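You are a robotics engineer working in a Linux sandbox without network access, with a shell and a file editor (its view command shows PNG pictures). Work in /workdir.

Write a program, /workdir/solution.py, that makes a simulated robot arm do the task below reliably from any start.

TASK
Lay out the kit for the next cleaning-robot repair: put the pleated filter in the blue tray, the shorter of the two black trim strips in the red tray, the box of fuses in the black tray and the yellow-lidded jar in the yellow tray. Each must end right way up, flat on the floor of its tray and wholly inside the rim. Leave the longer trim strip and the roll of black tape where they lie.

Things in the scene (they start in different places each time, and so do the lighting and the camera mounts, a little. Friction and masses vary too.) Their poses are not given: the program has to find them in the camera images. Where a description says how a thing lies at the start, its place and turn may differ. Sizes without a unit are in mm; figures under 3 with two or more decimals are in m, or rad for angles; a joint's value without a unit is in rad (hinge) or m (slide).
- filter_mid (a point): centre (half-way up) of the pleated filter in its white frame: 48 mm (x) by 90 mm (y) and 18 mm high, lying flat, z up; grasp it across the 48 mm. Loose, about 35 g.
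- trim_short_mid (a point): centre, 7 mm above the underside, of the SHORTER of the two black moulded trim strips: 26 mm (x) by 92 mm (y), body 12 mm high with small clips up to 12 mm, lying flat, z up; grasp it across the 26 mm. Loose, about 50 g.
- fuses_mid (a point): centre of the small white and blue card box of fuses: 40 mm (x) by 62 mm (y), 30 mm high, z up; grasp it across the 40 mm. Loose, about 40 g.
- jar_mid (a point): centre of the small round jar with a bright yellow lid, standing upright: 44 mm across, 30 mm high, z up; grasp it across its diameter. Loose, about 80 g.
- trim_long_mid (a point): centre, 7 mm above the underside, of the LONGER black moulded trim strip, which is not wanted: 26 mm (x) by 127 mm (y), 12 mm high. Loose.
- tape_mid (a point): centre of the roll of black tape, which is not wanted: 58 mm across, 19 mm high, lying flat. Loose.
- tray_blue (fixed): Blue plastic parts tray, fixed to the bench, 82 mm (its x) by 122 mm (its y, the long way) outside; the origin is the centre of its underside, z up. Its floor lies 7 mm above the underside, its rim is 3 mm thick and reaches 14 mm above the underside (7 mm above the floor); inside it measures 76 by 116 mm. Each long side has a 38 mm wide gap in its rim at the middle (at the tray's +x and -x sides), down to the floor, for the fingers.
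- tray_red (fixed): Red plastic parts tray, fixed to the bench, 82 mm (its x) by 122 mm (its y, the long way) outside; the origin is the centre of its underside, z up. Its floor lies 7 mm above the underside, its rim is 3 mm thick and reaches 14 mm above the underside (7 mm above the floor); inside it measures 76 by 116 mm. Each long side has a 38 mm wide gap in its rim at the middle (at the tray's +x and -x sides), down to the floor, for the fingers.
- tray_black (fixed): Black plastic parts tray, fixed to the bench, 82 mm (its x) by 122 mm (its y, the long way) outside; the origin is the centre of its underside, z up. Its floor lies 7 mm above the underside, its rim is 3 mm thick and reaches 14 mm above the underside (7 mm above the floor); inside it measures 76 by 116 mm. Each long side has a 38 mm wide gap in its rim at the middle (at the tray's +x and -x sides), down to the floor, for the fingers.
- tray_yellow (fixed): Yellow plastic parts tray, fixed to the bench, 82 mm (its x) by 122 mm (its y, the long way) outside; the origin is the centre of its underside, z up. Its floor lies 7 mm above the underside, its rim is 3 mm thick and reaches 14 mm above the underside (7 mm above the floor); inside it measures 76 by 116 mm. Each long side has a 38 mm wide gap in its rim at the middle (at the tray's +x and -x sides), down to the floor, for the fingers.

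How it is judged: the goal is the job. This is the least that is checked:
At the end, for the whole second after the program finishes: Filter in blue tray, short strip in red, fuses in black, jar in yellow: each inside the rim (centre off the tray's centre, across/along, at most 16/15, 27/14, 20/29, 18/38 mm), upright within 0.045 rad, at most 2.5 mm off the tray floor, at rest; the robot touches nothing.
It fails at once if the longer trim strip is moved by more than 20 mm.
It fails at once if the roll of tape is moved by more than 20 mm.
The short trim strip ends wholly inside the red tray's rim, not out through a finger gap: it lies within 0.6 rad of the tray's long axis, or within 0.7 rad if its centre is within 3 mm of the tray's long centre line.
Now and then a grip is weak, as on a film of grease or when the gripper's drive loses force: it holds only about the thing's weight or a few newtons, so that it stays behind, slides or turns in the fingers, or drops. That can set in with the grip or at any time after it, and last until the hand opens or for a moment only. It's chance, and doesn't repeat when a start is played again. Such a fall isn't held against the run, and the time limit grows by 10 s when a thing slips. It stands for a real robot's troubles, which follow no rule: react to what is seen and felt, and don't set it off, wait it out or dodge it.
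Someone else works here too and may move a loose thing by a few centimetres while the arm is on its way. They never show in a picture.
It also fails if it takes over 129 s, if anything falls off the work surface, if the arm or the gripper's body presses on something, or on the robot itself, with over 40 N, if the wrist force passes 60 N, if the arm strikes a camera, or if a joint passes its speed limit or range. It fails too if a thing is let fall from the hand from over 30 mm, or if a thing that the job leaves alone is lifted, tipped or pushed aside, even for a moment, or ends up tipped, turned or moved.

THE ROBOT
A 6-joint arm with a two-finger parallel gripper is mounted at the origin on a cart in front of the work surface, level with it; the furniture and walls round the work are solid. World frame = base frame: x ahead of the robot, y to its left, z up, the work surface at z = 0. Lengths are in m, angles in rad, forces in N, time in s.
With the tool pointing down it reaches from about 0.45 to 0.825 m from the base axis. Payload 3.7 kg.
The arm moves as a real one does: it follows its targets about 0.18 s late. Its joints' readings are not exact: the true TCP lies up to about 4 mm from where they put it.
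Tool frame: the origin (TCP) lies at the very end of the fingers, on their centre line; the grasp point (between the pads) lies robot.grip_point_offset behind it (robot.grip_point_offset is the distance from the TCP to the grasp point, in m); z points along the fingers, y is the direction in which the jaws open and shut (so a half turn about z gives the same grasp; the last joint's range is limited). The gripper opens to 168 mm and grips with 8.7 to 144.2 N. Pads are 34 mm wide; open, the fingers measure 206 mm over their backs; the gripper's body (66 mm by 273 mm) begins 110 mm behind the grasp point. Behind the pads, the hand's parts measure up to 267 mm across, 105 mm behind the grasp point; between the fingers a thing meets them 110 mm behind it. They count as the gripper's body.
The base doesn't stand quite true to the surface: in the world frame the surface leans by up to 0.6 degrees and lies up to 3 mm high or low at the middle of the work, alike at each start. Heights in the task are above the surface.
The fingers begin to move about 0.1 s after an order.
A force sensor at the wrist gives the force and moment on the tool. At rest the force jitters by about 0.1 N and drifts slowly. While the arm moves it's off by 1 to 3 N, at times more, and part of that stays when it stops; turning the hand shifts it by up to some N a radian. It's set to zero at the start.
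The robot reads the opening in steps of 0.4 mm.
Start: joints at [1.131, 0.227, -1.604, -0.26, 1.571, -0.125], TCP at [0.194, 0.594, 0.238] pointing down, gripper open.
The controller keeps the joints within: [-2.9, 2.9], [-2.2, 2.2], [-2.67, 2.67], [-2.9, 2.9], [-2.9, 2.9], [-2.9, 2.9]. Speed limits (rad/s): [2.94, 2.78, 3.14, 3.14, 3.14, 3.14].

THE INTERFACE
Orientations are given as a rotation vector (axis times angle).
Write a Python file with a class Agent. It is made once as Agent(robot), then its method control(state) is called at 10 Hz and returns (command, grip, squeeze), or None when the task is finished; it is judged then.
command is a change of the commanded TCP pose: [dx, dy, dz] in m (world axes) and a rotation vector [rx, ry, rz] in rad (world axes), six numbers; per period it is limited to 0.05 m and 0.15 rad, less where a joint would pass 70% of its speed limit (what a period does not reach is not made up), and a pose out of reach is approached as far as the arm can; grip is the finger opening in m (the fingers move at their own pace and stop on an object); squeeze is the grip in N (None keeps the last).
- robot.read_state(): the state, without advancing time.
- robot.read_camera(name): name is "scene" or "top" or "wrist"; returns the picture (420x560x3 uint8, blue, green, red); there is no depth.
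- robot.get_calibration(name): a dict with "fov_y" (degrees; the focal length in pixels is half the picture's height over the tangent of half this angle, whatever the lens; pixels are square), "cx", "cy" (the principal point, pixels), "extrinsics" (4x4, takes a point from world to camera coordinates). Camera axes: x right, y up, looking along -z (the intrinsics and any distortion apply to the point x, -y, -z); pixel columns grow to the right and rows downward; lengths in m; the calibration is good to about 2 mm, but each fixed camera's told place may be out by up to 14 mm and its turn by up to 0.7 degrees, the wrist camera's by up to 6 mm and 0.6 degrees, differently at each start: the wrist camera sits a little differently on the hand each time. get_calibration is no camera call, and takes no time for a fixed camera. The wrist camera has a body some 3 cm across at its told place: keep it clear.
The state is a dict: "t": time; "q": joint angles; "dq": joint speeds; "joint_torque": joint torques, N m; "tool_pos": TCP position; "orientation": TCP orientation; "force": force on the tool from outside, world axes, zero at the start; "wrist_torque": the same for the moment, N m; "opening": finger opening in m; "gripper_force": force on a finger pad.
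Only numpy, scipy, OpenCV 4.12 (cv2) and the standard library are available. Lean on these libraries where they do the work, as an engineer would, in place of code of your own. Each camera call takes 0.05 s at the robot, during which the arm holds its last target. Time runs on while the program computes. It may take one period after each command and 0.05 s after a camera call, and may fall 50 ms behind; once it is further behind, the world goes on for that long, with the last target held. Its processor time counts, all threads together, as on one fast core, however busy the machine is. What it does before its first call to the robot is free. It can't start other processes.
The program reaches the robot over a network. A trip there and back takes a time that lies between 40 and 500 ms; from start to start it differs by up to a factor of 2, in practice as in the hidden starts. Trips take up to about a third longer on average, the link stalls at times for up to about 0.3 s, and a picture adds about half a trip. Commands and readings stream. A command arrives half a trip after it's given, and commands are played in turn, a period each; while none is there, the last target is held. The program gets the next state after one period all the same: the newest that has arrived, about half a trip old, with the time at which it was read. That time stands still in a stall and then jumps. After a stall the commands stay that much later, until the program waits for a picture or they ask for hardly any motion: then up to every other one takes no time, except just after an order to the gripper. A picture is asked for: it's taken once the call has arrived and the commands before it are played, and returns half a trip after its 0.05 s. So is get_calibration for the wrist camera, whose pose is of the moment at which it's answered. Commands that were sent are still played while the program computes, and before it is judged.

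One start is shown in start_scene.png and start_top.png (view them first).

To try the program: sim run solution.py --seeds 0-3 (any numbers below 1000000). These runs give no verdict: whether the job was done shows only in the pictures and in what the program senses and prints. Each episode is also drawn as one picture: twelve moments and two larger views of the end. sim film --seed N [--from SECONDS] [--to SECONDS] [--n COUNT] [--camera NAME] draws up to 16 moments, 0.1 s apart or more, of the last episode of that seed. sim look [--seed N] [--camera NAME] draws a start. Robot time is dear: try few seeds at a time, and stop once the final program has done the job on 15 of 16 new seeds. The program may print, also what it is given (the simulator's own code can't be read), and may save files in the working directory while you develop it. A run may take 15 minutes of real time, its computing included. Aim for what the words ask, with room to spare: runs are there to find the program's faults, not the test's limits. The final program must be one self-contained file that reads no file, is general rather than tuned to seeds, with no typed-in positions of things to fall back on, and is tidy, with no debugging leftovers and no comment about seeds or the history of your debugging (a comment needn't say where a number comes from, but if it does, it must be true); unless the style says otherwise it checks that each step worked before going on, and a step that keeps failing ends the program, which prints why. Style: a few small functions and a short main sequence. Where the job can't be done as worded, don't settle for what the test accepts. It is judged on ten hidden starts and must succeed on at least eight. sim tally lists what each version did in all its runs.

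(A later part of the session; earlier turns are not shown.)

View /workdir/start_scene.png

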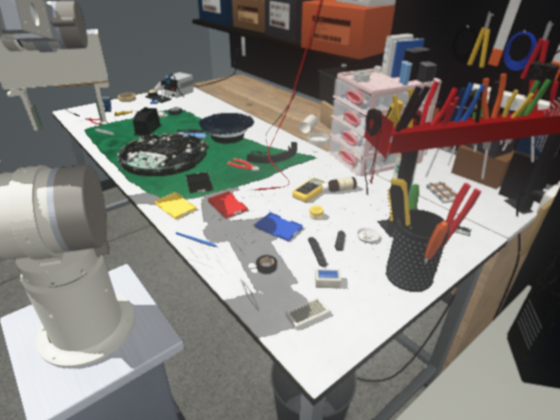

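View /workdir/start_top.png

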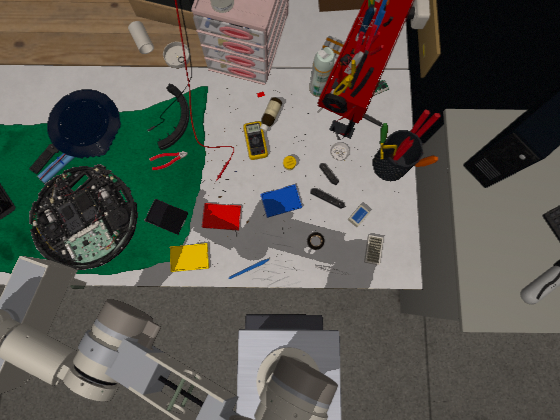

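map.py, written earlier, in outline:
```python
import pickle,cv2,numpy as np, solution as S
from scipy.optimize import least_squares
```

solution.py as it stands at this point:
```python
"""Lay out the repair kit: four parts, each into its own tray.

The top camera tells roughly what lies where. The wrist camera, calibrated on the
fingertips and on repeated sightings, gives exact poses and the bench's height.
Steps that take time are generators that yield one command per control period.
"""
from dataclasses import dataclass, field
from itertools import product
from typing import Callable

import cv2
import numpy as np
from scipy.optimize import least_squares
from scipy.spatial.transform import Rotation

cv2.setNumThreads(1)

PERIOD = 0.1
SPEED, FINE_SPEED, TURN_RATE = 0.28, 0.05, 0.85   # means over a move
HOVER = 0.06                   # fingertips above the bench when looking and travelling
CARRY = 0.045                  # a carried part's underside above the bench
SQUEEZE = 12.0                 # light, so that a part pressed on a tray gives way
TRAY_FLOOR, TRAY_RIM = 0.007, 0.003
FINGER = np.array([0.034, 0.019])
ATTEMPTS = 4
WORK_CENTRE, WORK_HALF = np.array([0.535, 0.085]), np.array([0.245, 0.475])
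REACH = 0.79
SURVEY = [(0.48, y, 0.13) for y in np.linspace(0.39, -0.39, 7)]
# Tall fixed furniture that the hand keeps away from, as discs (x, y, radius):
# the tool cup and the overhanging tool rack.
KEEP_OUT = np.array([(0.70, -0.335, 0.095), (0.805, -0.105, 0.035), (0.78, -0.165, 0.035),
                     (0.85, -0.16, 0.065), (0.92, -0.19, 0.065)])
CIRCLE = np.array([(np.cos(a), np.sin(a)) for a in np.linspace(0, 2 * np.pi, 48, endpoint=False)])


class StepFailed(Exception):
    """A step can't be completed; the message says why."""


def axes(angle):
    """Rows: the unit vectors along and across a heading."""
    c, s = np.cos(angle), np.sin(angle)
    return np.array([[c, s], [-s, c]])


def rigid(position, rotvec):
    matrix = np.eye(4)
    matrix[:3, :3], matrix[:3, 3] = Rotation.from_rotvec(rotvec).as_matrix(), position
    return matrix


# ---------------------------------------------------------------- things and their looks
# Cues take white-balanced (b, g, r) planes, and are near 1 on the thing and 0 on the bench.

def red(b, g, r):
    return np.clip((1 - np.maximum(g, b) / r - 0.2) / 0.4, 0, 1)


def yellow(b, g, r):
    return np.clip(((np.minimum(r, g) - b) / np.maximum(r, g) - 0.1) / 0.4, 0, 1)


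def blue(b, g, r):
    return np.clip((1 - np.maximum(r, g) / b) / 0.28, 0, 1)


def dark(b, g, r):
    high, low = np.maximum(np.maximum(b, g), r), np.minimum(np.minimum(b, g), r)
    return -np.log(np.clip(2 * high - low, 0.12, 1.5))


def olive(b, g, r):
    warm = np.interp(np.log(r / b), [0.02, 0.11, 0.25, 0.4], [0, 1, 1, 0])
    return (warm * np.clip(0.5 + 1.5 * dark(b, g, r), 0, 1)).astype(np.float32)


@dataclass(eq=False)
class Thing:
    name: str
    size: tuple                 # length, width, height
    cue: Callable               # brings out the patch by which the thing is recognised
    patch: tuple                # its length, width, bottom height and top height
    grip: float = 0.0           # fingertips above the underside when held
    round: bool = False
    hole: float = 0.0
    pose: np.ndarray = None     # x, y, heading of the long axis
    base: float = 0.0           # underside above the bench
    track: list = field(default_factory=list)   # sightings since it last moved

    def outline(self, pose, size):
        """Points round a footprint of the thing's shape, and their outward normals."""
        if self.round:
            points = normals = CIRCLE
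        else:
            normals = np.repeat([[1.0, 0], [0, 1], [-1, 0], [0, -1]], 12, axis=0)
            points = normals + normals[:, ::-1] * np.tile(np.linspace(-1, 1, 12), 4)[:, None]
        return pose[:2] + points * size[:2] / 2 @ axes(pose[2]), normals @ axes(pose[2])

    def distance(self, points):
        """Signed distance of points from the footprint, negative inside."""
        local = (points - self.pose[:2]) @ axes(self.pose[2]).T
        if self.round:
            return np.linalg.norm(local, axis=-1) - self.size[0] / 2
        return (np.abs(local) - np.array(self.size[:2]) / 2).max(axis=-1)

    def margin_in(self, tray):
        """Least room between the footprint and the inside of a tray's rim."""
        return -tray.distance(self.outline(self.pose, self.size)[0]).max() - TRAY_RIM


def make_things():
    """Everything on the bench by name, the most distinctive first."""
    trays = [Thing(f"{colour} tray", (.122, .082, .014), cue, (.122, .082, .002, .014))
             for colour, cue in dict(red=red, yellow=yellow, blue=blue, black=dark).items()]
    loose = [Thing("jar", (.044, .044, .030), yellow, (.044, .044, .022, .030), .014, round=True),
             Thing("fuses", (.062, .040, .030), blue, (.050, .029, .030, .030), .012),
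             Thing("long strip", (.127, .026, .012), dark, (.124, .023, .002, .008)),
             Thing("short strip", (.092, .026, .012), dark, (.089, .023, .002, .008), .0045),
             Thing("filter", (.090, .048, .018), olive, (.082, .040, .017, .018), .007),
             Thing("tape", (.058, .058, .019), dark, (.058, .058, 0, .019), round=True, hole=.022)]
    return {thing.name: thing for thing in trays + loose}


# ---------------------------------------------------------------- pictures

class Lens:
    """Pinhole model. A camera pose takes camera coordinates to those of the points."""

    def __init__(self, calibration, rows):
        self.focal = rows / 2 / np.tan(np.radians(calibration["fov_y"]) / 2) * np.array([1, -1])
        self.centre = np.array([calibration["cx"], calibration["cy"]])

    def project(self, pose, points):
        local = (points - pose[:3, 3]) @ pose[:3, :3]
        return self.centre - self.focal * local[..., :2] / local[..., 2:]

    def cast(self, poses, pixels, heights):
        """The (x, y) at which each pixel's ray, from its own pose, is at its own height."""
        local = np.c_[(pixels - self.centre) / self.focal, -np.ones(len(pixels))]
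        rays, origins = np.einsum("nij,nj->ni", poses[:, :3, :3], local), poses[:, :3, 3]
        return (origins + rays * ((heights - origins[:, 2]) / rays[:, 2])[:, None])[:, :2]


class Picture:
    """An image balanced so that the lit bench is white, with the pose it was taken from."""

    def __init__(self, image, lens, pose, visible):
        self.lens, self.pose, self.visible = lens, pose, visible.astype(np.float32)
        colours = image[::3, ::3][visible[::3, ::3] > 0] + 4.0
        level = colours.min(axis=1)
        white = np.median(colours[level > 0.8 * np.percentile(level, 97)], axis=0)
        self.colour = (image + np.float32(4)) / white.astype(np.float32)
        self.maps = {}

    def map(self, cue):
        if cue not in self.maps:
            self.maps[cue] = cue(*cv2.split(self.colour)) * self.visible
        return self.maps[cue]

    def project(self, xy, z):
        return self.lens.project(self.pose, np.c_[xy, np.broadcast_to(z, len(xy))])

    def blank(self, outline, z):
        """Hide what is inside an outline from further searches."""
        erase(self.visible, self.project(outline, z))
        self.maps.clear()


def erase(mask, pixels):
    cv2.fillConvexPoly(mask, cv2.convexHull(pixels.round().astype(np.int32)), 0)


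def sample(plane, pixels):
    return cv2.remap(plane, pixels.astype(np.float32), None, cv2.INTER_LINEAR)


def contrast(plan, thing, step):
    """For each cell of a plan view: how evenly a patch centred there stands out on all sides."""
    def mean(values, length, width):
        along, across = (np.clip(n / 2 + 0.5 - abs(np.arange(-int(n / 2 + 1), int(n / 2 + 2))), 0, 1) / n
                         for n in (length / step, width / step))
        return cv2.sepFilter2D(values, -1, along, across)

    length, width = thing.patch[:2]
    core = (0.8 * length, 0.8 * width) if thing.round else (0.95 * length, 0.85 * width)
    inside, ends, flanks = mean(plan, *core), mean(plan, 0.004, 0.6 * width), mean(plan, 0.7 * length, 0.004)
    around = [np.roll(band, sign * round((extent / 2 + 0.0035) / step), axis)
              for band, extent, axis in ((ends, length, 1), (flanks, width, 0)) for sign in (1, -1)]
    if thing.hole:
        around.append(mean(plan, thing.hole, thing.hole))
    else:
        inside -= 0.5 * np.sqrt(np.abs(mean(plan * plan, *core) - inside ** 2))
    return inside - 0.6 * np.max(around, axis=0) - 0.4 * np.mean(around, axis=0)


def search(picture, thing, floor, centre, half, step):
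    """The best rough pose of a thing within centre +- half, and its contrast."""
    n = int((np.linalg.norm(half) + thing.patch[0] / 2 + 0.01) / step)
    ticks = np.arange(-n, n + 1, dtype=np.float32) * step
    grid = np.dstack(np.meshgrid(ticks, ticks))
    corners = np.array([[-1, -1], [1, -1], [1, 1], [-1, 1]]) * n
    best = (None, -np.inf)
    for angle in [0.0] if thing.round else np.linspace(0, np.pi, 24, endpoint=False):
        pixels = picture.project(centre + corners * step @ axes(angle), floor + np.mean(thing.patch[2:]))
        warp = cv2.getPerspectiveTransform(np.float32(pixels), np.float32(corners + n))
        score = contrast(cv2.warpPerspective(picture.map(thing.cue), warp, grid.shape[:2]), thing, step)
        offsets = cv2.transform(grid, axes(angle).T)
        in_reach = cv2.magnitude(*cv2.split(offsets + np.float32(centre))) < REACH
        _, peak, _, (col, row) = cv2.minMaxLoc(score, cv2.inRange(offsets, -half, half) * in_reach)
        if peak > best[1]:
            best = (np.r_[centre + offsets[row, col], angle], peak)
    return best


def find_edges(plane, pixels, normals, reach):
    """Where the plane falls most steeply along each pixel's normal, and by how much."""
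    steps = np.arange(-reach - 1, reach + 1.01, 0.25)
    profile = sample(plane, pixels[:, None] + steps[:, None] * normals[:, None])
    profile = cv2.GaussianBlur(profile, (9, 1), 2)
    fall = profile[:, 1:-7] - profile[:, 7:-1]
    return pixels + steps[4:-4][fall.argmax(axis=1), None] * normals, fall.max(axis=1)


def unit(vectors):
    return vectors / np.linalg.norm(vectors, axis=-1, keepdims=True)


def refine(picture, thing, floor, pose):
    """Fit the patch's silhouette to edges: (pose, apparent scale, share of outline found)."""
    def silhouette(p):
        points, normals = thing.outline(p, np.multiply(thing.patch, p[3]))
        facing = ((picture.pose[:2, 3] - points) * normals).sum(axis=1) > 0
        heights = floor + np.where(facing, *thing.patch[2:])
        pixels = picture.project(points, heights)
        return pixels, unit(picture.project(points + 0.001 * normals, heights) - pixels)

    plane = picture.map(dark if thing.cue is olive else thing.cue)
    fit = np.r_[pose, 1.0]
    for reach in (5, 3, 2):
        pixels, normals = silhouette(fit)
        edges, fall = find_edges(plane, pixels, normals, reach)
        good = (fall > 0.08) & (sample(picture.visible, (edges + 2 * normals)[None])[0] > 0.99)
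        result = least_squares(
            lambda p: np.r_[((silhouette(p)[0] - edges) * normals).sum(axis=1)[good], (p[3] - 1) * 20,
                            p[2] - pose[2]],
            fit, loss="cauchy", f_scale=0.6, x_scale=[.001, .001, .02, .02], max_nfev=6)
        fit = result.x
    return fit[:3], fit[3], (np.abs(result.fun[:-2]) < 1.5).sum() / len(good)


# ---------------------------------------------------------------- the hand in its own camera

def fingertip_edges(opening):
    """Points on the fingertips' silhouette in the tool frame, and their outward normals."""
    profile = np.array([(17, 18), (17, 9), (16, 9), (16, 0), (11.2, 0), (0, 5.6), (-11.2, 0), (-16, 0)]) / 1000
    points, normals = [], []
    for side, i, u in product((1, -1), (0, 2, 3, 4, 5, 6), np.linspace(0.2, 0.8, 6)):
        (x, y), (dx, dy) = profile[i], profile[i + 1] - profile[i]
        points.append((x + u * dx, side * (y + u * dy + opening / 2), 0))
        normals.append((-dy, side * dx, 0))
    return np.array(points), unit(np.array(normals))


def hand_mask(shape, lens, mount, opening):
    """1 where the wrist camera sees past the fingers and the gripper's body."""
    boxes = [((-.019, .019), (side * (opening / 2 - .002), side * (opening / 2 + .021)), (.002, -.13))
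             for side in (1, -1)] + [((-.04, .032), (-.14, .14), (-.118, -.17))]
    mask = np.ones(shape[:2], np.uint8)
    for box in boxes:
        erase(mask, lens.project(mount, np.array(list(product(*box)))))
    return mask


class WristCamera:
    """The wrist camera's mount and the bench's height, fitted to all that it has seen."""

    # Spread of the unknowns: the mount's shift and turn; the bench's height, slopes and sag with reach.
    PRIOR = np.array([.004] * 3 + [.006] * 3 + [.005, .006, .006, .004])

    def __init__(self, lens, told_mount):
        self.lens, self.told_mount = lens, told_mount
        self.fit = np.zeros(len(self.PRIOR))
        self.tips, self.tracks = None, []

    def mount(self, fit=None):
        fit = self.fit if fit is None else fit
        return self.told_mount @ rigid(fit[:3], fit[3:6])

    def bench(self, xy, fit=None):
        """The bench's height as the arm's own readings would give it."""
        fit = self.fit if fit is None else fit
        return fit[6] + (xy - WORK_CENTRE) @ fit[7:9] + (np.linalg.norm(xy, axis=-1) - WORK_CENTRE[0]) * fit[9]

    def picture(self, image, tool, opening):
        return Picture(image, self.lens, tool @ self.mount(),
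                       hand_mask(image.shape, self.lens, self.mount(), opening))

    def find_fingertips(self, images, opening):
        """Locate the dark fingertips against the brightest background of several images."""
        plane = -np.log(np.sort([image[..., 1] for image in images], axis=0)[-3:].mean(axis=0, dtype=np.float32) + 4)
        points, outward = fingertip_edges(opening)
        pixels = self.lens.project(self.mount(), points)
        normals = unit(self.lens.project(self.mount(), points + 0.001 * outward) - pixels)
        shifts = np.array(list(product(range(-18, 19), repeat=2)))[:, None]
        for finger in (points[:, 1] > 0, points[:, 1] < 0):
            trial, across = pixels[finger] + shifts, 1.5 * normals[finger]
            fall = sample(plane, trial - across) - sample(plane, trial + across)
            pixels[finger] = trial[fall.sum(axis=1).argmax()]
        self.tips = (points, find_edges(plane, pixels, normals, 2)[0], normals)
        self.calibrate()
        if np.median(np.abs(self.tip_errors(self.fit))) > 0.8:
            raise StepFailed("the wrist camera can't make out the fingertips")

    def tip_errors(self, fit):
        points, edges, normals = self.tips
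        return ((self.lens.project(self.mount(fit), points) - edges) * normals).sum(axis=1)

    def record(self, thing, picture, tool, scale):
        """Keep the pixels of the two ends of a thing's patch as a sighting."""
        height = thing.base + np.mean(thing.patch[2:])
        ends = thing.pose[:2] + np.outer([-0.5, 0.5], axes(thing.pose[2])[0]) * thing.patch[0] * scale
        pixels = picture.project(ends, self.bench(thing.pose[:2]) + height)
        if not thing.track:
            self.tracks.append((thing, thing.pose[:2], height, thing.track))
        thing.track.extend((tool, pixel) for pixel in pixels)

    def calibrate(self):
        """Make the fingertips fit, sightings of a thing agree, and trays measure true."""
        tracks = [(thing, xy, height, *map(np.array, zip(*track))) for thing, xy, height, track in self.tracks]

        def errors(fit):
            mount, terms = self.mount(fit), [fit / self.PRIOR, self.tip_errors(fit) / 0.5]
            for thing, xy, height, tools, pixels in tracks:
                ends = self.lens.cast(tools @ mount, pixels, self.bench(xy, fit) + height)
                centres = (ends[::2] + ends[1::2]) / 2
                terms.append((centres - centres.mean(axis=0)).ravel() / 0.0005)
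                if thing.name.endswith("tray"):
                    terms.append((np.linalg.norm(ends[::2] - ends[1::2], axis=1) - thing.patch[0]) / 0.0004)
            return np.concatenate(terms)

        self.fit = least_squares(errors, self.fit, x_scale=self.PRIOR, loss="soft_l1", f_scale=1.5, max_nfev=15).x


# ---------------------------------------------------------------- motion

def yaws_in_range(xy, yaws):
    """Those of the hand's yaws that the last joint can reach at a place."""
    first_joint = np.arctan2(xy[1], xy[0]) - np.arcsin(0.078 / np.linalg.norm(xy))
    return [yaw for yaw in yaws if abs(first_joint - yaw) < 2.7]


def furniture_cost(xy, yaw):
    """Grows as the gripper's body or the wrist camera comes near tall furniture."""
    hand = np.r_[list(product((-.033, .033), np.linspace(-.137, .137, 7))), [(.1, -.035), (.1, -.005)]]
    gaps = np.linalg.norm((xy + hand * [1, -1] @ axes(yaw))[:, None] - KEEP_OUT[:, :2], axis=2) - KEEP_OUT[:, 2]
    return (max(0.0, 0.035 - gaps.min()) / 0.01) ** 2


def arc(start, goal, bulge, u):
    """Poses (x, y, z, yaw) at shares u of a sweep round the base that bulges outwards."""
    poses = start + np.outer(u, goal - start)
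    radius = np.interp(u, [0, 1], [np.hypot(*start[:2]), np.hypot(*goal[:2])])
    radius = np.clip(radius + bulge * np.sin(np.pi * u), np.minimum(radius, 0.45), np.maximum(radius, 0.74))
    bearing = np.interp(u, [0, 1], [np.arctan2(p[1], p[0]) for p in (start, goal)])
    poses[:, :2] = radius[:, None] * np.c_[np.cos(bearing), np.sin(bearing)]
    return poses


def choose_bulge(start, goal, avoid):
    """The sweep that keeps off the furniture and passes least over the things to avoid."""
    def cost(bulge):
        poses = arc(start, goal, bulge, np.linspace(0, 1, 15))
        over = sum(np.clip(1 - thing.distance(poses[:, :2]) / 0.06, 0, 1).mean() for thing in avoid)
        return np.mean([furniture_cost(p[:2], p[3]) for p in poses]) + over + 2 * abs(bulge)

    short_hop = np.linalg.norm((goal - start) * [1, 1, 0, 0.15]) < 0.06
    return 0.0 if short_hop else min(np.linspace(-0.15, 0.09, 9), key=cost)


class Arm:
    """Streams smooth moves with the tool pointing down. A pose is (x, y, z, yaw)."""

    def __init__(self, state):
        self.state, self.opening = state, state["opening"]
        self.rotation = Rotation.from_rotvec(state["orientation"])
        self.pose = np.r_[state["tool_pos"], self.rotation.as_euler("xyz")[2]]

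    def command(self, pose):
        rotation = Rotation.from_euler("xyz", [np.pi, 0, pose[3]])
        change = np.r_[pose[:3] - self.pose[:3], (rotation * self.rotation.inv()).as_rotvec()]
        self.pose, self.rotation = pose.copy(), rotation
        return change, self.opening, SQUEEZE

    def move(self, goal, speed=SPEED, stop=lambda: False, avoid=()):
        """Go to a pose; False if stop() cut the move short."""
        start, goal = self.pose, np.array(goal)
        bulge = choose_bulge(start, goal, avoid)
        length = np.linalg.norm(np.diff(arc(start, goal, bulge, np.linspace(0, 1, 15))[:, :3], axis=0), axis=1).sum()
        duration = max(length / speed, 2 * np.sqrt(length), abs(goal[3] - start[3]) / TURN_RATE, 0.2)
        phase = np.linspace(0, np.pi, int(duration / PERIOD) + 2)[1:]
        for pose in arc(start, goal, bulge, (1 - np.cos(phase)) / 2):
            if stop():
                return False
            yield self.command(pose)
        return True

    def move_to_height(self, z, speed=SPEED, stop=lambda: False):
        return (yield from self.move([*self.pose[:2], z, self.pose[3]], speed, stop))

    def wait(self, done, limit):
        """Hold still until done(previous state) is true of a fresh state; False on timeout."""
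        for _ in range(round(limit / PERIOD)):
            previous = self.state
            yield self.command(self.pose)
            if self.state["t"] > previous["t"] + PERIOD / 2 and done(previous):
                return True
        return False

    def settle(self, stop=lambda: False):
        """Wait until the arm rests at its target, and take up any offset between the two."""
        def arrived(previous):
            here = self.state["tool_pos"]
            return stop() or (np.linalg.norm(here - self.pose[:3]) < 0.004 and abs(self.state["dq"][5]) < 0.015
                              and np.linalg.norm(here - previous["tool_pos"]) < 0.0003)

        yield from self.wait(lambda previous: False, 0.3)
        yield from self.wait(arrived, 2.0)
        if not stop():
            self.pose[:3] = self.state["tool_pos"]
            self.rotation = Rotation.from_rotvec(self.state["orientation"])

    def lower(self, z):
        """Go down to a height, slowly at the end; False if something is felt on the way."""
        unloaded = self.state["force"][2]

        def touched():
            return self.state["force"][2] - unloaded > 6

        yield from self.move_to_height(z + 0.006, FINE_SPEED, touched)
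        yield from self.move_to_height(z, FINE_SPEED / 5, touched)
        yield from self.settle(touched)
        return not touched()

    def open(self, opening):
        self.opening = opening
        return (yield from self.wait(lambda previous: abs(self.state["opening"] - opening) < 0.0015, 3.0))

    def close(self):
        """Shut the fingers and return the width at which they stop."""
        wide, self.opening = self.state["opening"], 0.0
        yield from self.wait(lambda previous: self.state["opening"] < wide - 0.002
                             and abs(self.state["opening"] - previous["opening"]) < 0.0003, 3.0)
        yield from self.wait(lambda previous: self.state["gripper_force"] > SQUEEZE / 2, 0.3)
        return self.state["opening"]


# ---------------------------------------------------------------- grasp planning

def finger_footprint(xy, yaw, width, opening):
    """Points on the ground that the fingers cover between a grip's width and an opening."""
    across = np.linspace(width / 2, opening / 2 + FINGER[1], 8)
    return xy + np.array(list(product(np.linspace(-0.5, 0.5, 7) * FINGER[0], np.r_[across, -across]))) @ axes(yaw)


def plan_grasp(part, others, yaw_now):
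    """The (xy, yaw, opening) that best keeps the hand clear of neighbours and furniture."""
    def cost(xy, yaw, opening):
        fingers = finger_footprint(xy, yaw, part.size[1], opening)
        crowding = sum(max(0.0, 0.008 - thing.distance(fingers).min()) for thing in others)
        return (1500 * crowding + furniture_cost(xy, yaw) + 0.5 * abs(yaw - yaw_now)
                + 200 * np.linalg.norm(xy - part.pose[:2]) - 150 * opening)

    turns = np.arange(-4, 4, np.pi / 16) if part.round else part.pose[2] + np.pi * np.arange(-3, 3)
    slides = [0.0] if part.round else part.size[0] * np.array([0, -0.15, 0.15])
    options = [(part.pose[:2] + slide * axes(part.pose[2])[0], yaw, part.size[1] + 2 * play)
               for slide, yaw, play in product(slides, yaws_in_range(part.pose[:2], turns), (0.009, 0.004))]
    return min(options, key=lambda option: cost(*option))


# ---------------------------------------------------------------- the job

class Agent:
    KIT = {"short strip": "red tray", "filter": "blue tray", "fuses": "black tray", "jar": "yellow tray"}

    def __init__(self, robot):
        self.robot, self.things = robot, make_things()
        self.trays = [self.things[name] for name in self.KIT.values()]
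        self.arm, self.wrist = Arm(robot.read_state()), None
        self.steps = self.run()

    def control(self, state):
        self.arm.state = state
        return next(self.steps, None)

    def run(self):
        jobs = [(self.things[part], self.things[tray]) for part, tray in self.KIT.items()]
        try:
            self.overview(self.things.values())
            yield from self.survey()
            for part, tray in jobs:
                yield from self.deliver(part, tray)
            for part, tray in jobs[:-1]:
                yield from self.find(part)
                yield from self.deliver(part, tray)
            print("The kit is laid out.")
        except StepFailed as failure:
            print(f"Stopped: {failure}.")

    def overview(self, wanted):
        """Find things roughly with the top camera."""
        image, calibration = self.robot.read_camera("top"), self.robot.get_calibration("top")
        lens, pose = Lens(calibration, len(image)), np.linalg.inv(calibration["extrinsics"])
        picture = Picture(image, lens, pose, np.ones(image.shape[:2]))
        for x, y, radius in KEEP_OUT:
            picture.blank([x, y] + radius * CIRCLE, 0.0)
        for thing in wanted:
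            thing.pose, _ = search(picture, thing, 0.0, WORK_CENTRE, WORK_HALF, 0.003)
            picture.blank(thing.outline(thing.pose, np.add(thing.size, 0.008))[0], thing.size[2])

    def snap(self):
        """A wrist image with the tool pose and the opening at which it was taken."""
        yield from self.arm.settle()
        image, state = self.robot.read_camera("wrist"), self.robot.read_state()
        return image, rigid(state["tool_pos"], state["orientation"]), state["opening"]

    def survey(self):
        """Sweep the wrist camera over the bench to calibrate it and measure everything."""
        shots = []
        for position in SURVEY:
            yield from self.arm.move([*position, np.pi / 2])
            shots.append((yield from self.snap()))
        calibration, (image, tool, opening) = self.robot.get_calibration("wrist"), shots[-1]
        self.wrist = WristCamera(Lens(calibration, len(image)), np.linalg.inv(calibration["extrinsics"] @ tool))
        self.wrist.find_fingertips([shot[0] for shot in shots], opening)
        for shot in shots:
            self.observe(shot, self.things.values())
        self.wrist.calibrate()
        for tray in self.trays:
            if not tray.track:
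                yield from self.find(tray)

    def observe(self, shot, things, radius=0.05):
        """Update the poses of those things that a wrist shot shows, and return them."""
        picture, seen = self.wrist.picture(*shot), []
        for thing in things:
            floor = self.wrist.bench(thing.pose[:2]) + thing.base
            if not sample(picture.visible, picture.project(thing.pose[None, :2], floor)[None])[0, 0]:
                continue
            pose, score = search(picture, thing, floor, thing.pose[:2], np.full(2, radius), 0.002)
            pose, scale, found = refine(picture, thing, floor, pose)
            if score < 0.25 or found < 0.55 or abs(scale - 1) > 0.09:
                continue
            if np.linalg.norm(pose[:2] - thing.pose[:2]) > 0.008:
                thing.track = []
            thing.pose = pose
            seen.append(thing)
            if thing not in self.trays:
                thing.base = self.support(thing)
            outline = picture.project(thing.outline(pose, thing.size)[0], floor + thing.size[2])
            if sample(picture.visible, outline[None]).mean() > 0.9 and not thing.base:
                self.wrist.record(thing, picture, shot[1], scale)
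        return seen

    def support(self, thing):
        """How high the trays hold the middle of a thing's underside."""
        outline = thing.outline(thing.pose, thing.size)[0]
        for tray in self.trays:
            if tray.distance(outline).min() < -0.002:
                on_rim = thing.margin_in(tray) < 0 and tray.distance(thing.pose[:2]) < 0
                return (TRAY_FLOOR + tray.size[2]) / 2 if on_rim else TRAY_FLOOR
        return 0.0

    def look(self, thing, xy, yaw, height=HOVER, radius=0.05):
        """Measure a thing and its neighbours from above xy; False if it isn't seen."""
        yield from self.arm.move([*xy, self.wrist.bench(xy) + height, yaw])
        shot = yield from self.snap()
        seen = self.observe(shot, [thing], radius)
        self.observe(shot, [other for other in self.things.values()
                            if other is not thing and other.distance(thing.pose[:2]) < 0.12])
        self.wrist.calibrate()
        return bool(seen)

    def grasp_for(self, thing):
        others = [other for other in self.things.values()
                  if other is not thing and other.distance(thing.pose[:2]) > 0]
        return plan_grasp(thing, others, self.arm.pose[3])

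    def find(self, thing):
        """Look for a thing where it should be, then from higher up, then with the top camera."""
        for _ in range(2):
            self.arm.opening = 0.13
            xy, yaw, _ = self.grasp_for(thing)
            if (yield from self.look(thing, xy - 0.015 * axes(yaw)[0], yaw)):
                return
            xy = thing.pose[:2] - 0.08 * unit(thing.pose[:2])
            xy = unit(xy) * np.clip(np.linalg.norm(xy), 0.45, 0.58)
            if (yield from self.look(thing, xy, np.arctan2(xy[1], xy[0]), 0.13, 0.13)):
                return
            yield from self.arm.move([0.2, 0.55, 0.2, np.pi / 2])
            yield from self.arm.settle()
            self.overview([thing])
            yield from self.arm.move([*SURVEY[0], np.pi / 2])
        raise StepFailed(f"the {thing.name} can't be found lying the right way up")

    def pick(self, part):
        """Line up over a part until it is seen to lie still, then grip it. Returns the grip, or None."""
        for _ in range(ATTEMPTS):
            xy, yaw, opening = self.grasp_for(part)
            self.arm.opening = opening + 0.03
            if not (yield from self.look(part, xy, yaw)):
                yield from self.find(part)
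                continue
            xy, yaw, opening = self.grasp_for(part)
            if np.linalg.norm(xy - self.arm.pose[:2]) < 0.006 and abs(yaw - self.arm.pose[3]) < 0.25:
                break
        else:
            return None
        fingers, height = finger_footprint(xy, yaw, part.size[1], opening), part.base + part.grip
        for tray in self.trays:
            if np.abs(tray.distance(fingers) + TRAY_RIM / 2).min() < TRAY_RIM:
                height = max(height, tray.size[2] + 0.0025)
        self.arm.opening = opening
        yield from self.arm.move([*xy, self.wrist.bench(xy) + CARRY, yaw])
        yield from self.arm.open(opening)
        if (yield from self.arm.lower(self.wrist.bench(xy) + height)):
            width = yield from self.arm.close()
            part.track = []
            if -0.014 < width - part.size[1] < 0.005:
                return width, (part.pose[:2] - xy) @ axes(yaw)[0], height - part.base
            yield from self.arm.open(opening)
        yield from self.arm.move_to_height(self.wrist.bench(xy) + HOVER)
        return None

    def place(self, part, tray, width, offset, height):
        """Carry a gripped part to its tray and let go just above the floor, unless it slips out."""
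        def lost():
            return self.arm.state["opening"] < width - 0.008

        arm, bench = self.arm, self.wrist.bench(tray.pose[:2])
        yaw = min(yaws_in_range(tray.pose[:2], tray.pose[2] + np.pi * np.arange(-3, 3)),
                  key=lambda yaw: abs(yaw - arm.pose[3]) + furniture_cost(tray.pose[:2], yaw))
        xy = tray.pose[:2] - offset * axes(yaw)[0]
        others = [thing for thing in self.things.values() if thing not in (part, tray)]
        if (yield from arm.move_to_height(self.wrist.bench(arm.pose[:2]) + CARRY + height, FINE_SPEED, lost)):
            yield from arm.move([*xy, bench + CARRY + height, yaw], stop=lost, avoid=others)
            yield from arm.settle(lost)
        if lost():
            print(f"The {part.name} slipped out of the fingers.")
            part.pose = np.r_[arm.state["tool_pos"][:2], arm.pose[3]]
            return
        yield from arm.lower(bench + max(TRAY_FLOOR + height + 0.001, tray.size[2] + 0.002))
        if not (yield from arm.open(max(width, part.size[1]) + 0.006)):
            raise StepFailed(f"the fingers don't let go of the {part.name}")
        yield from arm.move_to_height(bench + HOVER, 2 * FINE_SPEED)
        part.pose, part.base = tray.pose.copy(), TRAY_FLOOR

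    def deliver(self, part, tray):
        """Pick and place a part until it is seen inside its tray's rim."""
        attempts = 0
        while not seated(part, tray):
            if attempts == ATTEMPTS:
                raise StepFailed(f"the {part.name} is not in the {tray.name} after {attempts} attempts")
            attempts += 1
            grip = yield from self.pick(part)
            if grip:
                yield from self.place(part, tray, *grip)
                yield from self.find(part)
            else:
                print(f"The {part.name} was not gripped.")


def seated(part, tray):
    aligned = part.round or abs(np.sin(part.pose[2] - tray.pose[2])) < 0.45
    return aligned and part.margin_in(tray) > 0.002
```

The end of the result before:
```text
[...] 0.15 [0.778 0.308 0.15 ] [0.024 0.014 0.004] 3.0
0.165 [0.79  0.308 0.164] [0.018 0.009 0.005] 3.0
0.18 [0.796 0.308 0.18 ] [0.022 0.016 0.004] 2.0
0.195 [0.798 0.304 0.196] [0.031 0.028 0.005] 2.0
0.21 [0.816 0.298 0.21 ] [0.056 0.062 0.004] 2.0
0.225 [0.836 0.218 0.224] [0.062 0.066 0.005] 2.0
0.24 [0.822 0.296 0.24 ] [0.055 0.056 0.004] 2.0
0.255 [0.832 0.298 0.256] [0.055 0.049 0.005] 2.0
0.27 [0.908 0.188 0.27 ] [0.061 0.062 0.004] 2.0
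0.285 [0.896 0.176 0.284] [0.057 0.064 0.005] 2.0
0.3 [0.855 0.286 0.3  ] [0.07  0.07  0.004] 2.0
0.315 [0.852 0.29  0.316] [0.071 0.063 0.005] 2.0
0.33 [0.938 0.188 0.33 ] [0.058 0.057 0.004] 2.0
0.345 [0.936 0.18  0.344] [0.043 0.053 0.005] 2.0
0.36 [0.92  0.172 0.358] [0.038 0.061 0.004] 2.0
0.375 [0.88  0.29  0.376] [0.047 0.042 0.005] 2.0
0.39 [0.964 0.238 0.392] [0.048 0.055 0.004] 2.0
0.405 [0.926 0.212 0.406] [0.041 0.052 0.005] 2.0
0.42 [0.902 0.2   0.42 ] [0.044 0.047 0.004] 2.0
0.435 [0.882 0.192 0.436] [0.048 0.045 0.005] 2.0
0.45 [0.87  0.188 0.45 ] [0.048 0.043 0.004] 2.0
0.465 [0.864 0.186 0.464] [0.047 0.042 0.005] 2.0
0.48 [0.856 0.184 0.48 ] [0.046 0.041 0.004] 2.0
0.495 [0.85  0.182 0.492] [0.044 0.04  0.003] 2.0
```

```bash
cd /workdir; cat > ov.py <<'E'
from map import *
zt=lambda p:(np.array(p)+.5)/5-.5+[150,0]; zs=lambda p:(np.array(p)-[0,950]+.5)/5-.5+[230,60]
for n,a,b in [('blk',(915,635),(700,1597)),('red',(930,612),(717,1535)),('drv',(793,502),(742,1500)),('rR',(1002,550),(792,1412)),('rL',(795,465),(690,1310)),('rRt',(1043,478),(826,1238)),('wheel',(878,455),(730,1238)),('y1',(1128,658),(820,1527)),('y2',(1200,665),(888,1530)),('ybot',(1130,728),(818,1728)),('gr',(1140,550),(940,1552)),('or',(1408,720),(1080,1745)),('orb',(1305,755),(995,1912)),('cup',(1240,675),(955,1755)),('base',(1170,760),(915,2000))]: print(n,*tri(zt(a),zs(b)))
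W=pickle.load(open('d/p1.pkl','rb')); lens=S.Lens(W[0][1],420); M=L['cal'][2]@S.rigid(np.array([3.8,2.4,.6])/1e3,np.array([2.5,-.9,-3.7])/1e3)
V=[(D[n][0],*C[n]) for n in C]+[(im,lens,S.rigid(st['tool_pos'],st['orientation'])@M) for im,c,st in (W[1],W[2],W[4])]+[(im,lens,t@M) for im,t,o in [L['shots'][6]]]
if hasattr(S,'FIXTURES'):
  O=[]
  for im,l,p in V:
    o=cv2.resize(cv2.convertScaleAbs(im,alpha=1.3),None,fx=1.5,fy=1.5)
    for k in S.KEEP_OUT[::2]:
        d=-((k[:3]-p[:3,3])@p[:3,2])
        if d>.03: cv2.circle(o,(l.project(p,k[:3])*1.5).round().astype(int).tolist(),int(1.5*l.focal[0]*k[3]/d)+1,(255,255,0))
    O.append(o)
  cv2.imwrite('m.png',np.vstack([np.hstack(O[i:i+2]) for i in(0,2,4)]))
E
python3 ov.py
```

```text
top [ 0.004  0.005 -0.007  0.001 -0.01   0.001] [ 0.2  -0.7  -0.1   0.2  -0.1   0.75 -0.05 -0.3   0.9  -1.1   0.    0.55  0.2   0.15 -0.25  0.35 -0.15 -0.   -0.25 -0.4 ]
scene [-0.001  0.002 -0.018 -0.007  0.005 -0.002] [ 1.2   0.1  -0.1  -0.1  -0.05 -0.05  0.05 -0.05  0.8  -0.5   0.2  -0.05 -0.2   0.6  -0.6   0.   -0.25 -0.05 -0.25  0.25]
blk [ 0.729 -0.15   0.135] [-0.667  0.883  0.929 -0.276]
red [ 0.729 -0.154  0.175] [-0.504  0.653  0.695 -0.209]
drv [ 0.827 -0.086  0.13 ] [ 1.373 -1.757 -1.998  0.606]
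rR [ 0.734 -0.182  0.255] [-0.434  0.525  0.569 -0.179]
rL [ 0.786 -0.07   0.256] [-0.258  0.326  0.383 -0.117]
rRt [ 0.733 -0.186  0.346] [-0.892  1.019  1.145 -0.373]
wheel [ 0.763 -0.108  0.314] [-0.474  0.575  0.673 -0.211]
y1 [ 0.674 -0.25   0.243] [-0.702  0.853  0.857 -0.269]
y2 [ 0.666 -0.287  0.26 ] [ 0.091 -0.106 -0.105  0.034]
ybot [ 0.666 -0.275  0.147] [-0.375  0.474  0.454 -0.139]
gr [ 0.75  -0.269  0.211] [-0.97   1.102  1.14  -0.373]
or [ 0.641 -0.409  0.226] [-0.9    0.979  0.88  -0.296]
orb [ 0.655 -0.387  0.115] [-0.795  0.936  0.834 -0.267]
cup [ 0.689 -0.335  0.157] [-1.74   2.03   1.924 -0.619]
base [ 0.693 -0.34   0.003] [ 0.432 -0.543 -0.495  0.152]
```

```bash
cd /workdir; cat > ed.py <<'E'
class Ed:
    def __init__(s,f='solution.py'): s.f=f; s.s=open(f).read()
    def r(s,a,b): assert s.s.count(a)==1,(s.s.count(a),a); s.s=s.s.replace(a,b)
    def between(s,a,b,t): i=s.s.index(a); j=s.s.index(b,i) if b else len(s.s); s.s=s.s[:i]+t+s.s[j:]
    def w(s): open(s.f,'w').write(s.s)
E
python3 - <<'E'
from ed import Ed
e=Ed()
e.between("SURVEY =","CIRCLE =",'''SURVEY = [(0.48, y, 0.16) for y in np.linspace(0.39, -0.39, 8)]
# Fixed surroundings that the hand keeps away from, as (radius, polyline).
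FIXTURES = [
    (.004, [(.70, .21, .005), (.74, .198, .014), (.736, .242, .044), (.728, .282, .076), (.738, .30, .106),
            (.778, .308, .15), (.816, .30, .21), (.90, .29, .43)]),                  # hanging test lead
    (.062, [(.69, -.337, 0), (.69, -.337, .13)]),                                    # tool cup
    (.012, [(.666, -.28, .15), (.674, -.256, .24), (.666, -.287, .25), (.66, -.31, .15)]),  # its brush
    (.014, [(.655, -.387, .12), (.641, -.409, .22)]),                                # and two handles
    (.014, [(.72, -.30, .14), (.75, -.269, .21)]),
    (.012, [(.793, -.08, .265), (.742, -.182, .265), (.742, -.182, .34), (.765, -.09, .34),
            (.765, -.09, .29), (.742, -.16, .30)]),                                  # tool rack: front,
    (.06, [(.815, -.15, .31), (1.0, -.23, .31)]),                                    # shelf
    (.006, [(.729, -.15, .135), (.735, -.155, .30)]),                                # and what hangs from it
    (.008, [(.827, -.086, .13), (.82, -.10, .26)]),
    (.035, [(.732, -.166, -.01), (.732, -.166, 0)]),                                 # dish of screws
    (.035, [(.785, .07, 0), (.785, .18, 0)]),                                        # near edge of the clutter
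    (.025, [(.36, .62, .02), (.42, .56, .02), (.50, .545, .02), (.58, .56, .02)]),   # opened cleaning robot
]
''')
e.between("def furniture_cost","def arc(",'''def spheres(radius, polyline):
    """Rows (x, y, z, radius) of spheres that fill a tube."""
    return [(*point, radius) for a, b in zip(polyline, polyline[1:])
            for point in np.linspace(a, b, int(np.linalg.norm(np.subtract(b, a)) / max(radius, 0.008)) + 2)]


KEEP_OUT = np.concatenate([spheres(*fixture) for fixture in FIXTURES])


def fixture_cost(pose, opening, rise=0.0):
    """Grows as the hand, anywhere from a pose to `rise` above it, comes near the fixtures."""
    span = opening / 2 + FINGER[1]
    boxes = np.array([[(-.018, -span, 0), (.018, span, .12)],           # fingers
                      [(-.034, -.137, .116), (.034, .137, .245)],       # body
                      [(.06, 0, .2), (.1, .04, .24)],                   # camera
                      [(-.05, -.05, .24), (.05, .05, .45)]])            # wrist
    local = np.c_[(KEEP_OUT[:, :2] - pose[:2]) @ axes(pose[3]).T, KEEP_OUT[:, 2] - pose[2]]
    outside = local - np.clip(local, boxes[:, :1], boxes[:, 1:] + [0, 0, rise])
    gap = (np.linalg.norm(outside, axis=2) - KEEP_OUT[:, 3]).min()
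    return 50 * max(0.0, 1 - gap / 0.03) ** 3


''')
e.r("def choose_bulge(start, goal, avoid):","def choose_bulge(start, goal, opening, avoid):")
e.r("keeps off the furniture","keeps off the fixtures")
e.r("poses = arc(start, goal, bulge, np.linspace(0, 1, 15))","poses = arc(start, goal, bulge, (1 - np.cos(np.linspace(0, np.pi, 22)[1:-1])) / 2)")
e.r("furniture_cost(p[:2], p[3])","fixture_cost(p, opening)")
e.r("choose_bulge(start, goal, avoid)","choose_bulge(start, goal, self.opening, avoid)")
e.r("# ---------------------------------------------------------------- grasp planning","# ---------------------------------------------------------------- where to grip and to let go")
e.between("def plan_grasp","# ------",'''def plan_place(part, tray, offset, yaw_now):
    """(cost, xy, yaw) of the hand for a part held `offset` ahead of it: central if fixtures allow."""
    def option(turn, along, across):
        middle = tray.pose[:2] + np.array([along, across]) @ axes(tray.pose[2])
        spread = np.abs(axes(0 if part.round else turn)) @ part.size[:2]
        margin = ((tray.size[:2] - spread) / 2 - TRAY_RIM - np.abs([along, across])).min()
        for yaw in yaws_in_range(middle, tray.pose[2] + turn + np.pi * np.arange(-3, 3)) if margin > 0.0035 else []:
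            xy = middle - offset * axes(yaw)[0]
            yield (fixture_cost([*xy, TRAY_FLOOR + part.grip, yaw], part.size[1] + 0.01, CARRY)
                   + 0.015 / margin + abs(turn) + 20 * np.hypot(along, across) + 0.5 * abs(yaw - yaw_now), xy, yaw)

    cramped = fixture_cost([*tray.pose[:2], TRAY_FLOOR, tray.pose[2]], 0.1, CARRY) > 0
    shifts = product(np.linspace(-0.36, 0.36, 9), np.linspace(-1, 1, 5) * (tray.size[0] - part.size[0] - 0.018) / 2,
                     (-0.01, 0, 0.01)) if cramped else [(0, 0, 0)]
    return min((found for shift in shifts for found in option(*shift)), key=lambda found: found[0])


def plan_grasp(part, others, yaw_now, slide_costs):
    """The (xy, yaw, opening) that best keeps the hand clear of neighbours and fixtures.

    slide_costs maps each allowed distance of the grip from the part's middle to its cost.
    """
    def option(slide, yaw, play):
        xy, opening = part.pose[:2] + slide * axes(part.pose[2])[0], part.size[1] + 2 * play
        fingers = finger_footprint(xy, yaw, part.size[1], opening)
        crowding = sum(max(0.0, 0.008 - thing.distance(fingers).min()) for thing in others)
        return (1500 * crowding + fixture_cost([*xy, part.grip, yaw], opening, HOVER - part.grip)
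                + 0.5 * abs(yaw - yaw_now) + slide_costs[abs(slide)] - 300 * play, xy, yaw, opening)

    turns = np.arange(-4, 4, np.pi / 16) if part.round else part.pose[2] + np.pi * np.arange(-3, 3)
    slides = {sign * slide for slide in slide_costs for sign in (1, -1)}
    choices = product(slides, yaws_in_range(part.pose[:2], turns), (0.009, 0.004))
    return min((option(*choice) for choice in choices), key=lambda found: found[0])[1:]


''')
e.between("    def grasp_for","    def find(",'''    def grasp_for(self, thing):
        others = [other for other in self.things.values() if 0 < other.distance(thing.pose[:2]) < 0.09]
        return plan_grasp(thing, others, self.arm.pose[3], self.slide_costs.get(thing, {0.0: 0.0}))

''')
e.r("Arm(robot.read_state()), None\n","Arm(robot.read_state()), None\n        self.slide_costs = {}\n")
e.r("        attempts = 0\n",'''        if not part.round and part not in self.slide_costs:
            self.slide_costs[part] = {slide: 200 * slide + plan_place(part, tray, slide, 0.0)[0]
                                      for slide in part.size[0] * np.array([0, 0.1, 0.2])}
        attempts = 0
''')
e.between("        yaw = min(yaws_in_range(tray.pose[:2]","        others = [thing for","        _, xy, yaw = plan_place(part, tray, offset, arm.pose[3])\n")
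e.r("part.pose, part.base = tray.pose.copy(), TRAY_FLOOR","part.pose, part.base = np.r_[xy + offset * axes(yaw)[0], yaw], TRAY_FLOOR")
e.r('''        for x, y, radius in KEEP_OUT:
            picture.blank([x, y] + radius * CIRCLE, 0.0)''','''        for x, y, z, radius in KEEP_OUT:
            picture.blank([x, y] + radius * CIRCLE, z)''')
e.r("self.arm.opening = 0.13\n","self.arm.opening = thing.size[1] + 0.04\n")
e.r("xy - 0.015 * axes(yaw)[0], yaw)","xy, yaw)")
# outline / acceptance
e.r("def outline(self, pose, size):","def outline(self, pose, size, spans=(1.0, 1.0)):")
e.r('''"""Points round a footprint of the thing's shape, and their outward normals."""''','''"""Points round a footprint, over a share of its flanks and ends, and their outward normals."""''')
e.r("normals[:, ::-1] * np.tile","normals[:, ::-1] * spans * np.tile")
e.r("    hole: float = 0.0\n","    hole: float = 0.0\n    straight: tuple = (0.95, 0.9)               # share of its flanks and ends that is straight\n")
e.r("(.124, .023, .002, .008))","(.124, .022, .002, .008), straight=(.75, .3))")
e.r("(.089, .023, .002, .008), .0045)","(.089, .022, .002, .008), .0045, straight=(.7, .3))")
e.r("np.multiply(thing.patch, p[3]))","np.multiply(thing.patch, p[3]), thing.straight)")
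e.r("    return fit[:3], fit[3], (np.abs(result.fun[:-2]) < 1.5).sum() / len(good)","    good[good] = np.abs(result.fun[:-2]) < 2\n    return fit[:3], fit[3], good.mean()")
e.between("            pose, score = search(picture, thing, floor","        return seen",'''            pose, score = search(picture, thing, floor, thing.pose[:2], np.full(2, radius), 0.002)
            pose, scale, found = refine(picture, thing, floor, pose)
            outline = picture.project(thing.outline(pose, np.add(thing.patch, 0.004))[0], floor + thing.patch[3])
            if score < 0.2 or found < 0.55 or abs(scale - 1) > 0.09 or sample(picture.visible, outline[None]).mean() < 0.85:
                continue
            if np.linalg.norm(pose[:2] - thing.pose[:2]) > 0.008:
                thing.track = []
            thing.pose = pose
            seen.append(thing)
            if thing not in self.trays:
                thing.base = self.support(thing)
            if found > 0.75 and not thing.base:
                self.wrist.record(thing, picture, shot[1], scale)
''')
e.r('''        picture, seen = self.wrist.picture(*shot), []
''','''        picture, seen = self.wrist.picture(*shot), []
        if things == [self.things["short strip"]]:
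            decoy = self.things["long strip"]
            picture.blank(decoy.outline(decoy.pose, decoy.size)[0], self.wrist.bench(decoy.pose[:2]) + 0.005)
''')
e.r('''        for shot in shots:
            self.observe(shot, self.things.values())
        self.wrist.calibrate()
''','''        for shot in shots:
            self.observe(shot, self.things.values())
            self.wrist.calibrate()
''')
e.r('''max_nfev=15).x
''','''max_nfev=15).x
        for thing, xy, height, tools, pixels in tracks:
            if thing.name.endswith("tray"):
                thing.pose[:2] = self.lens.cast(tools @ self.mount(), pixels, self.bench(xy) + height).mean(axis=0)
''')
e.w()
E
python3 ov.py >/dev/null
```

View /workdir/m.png

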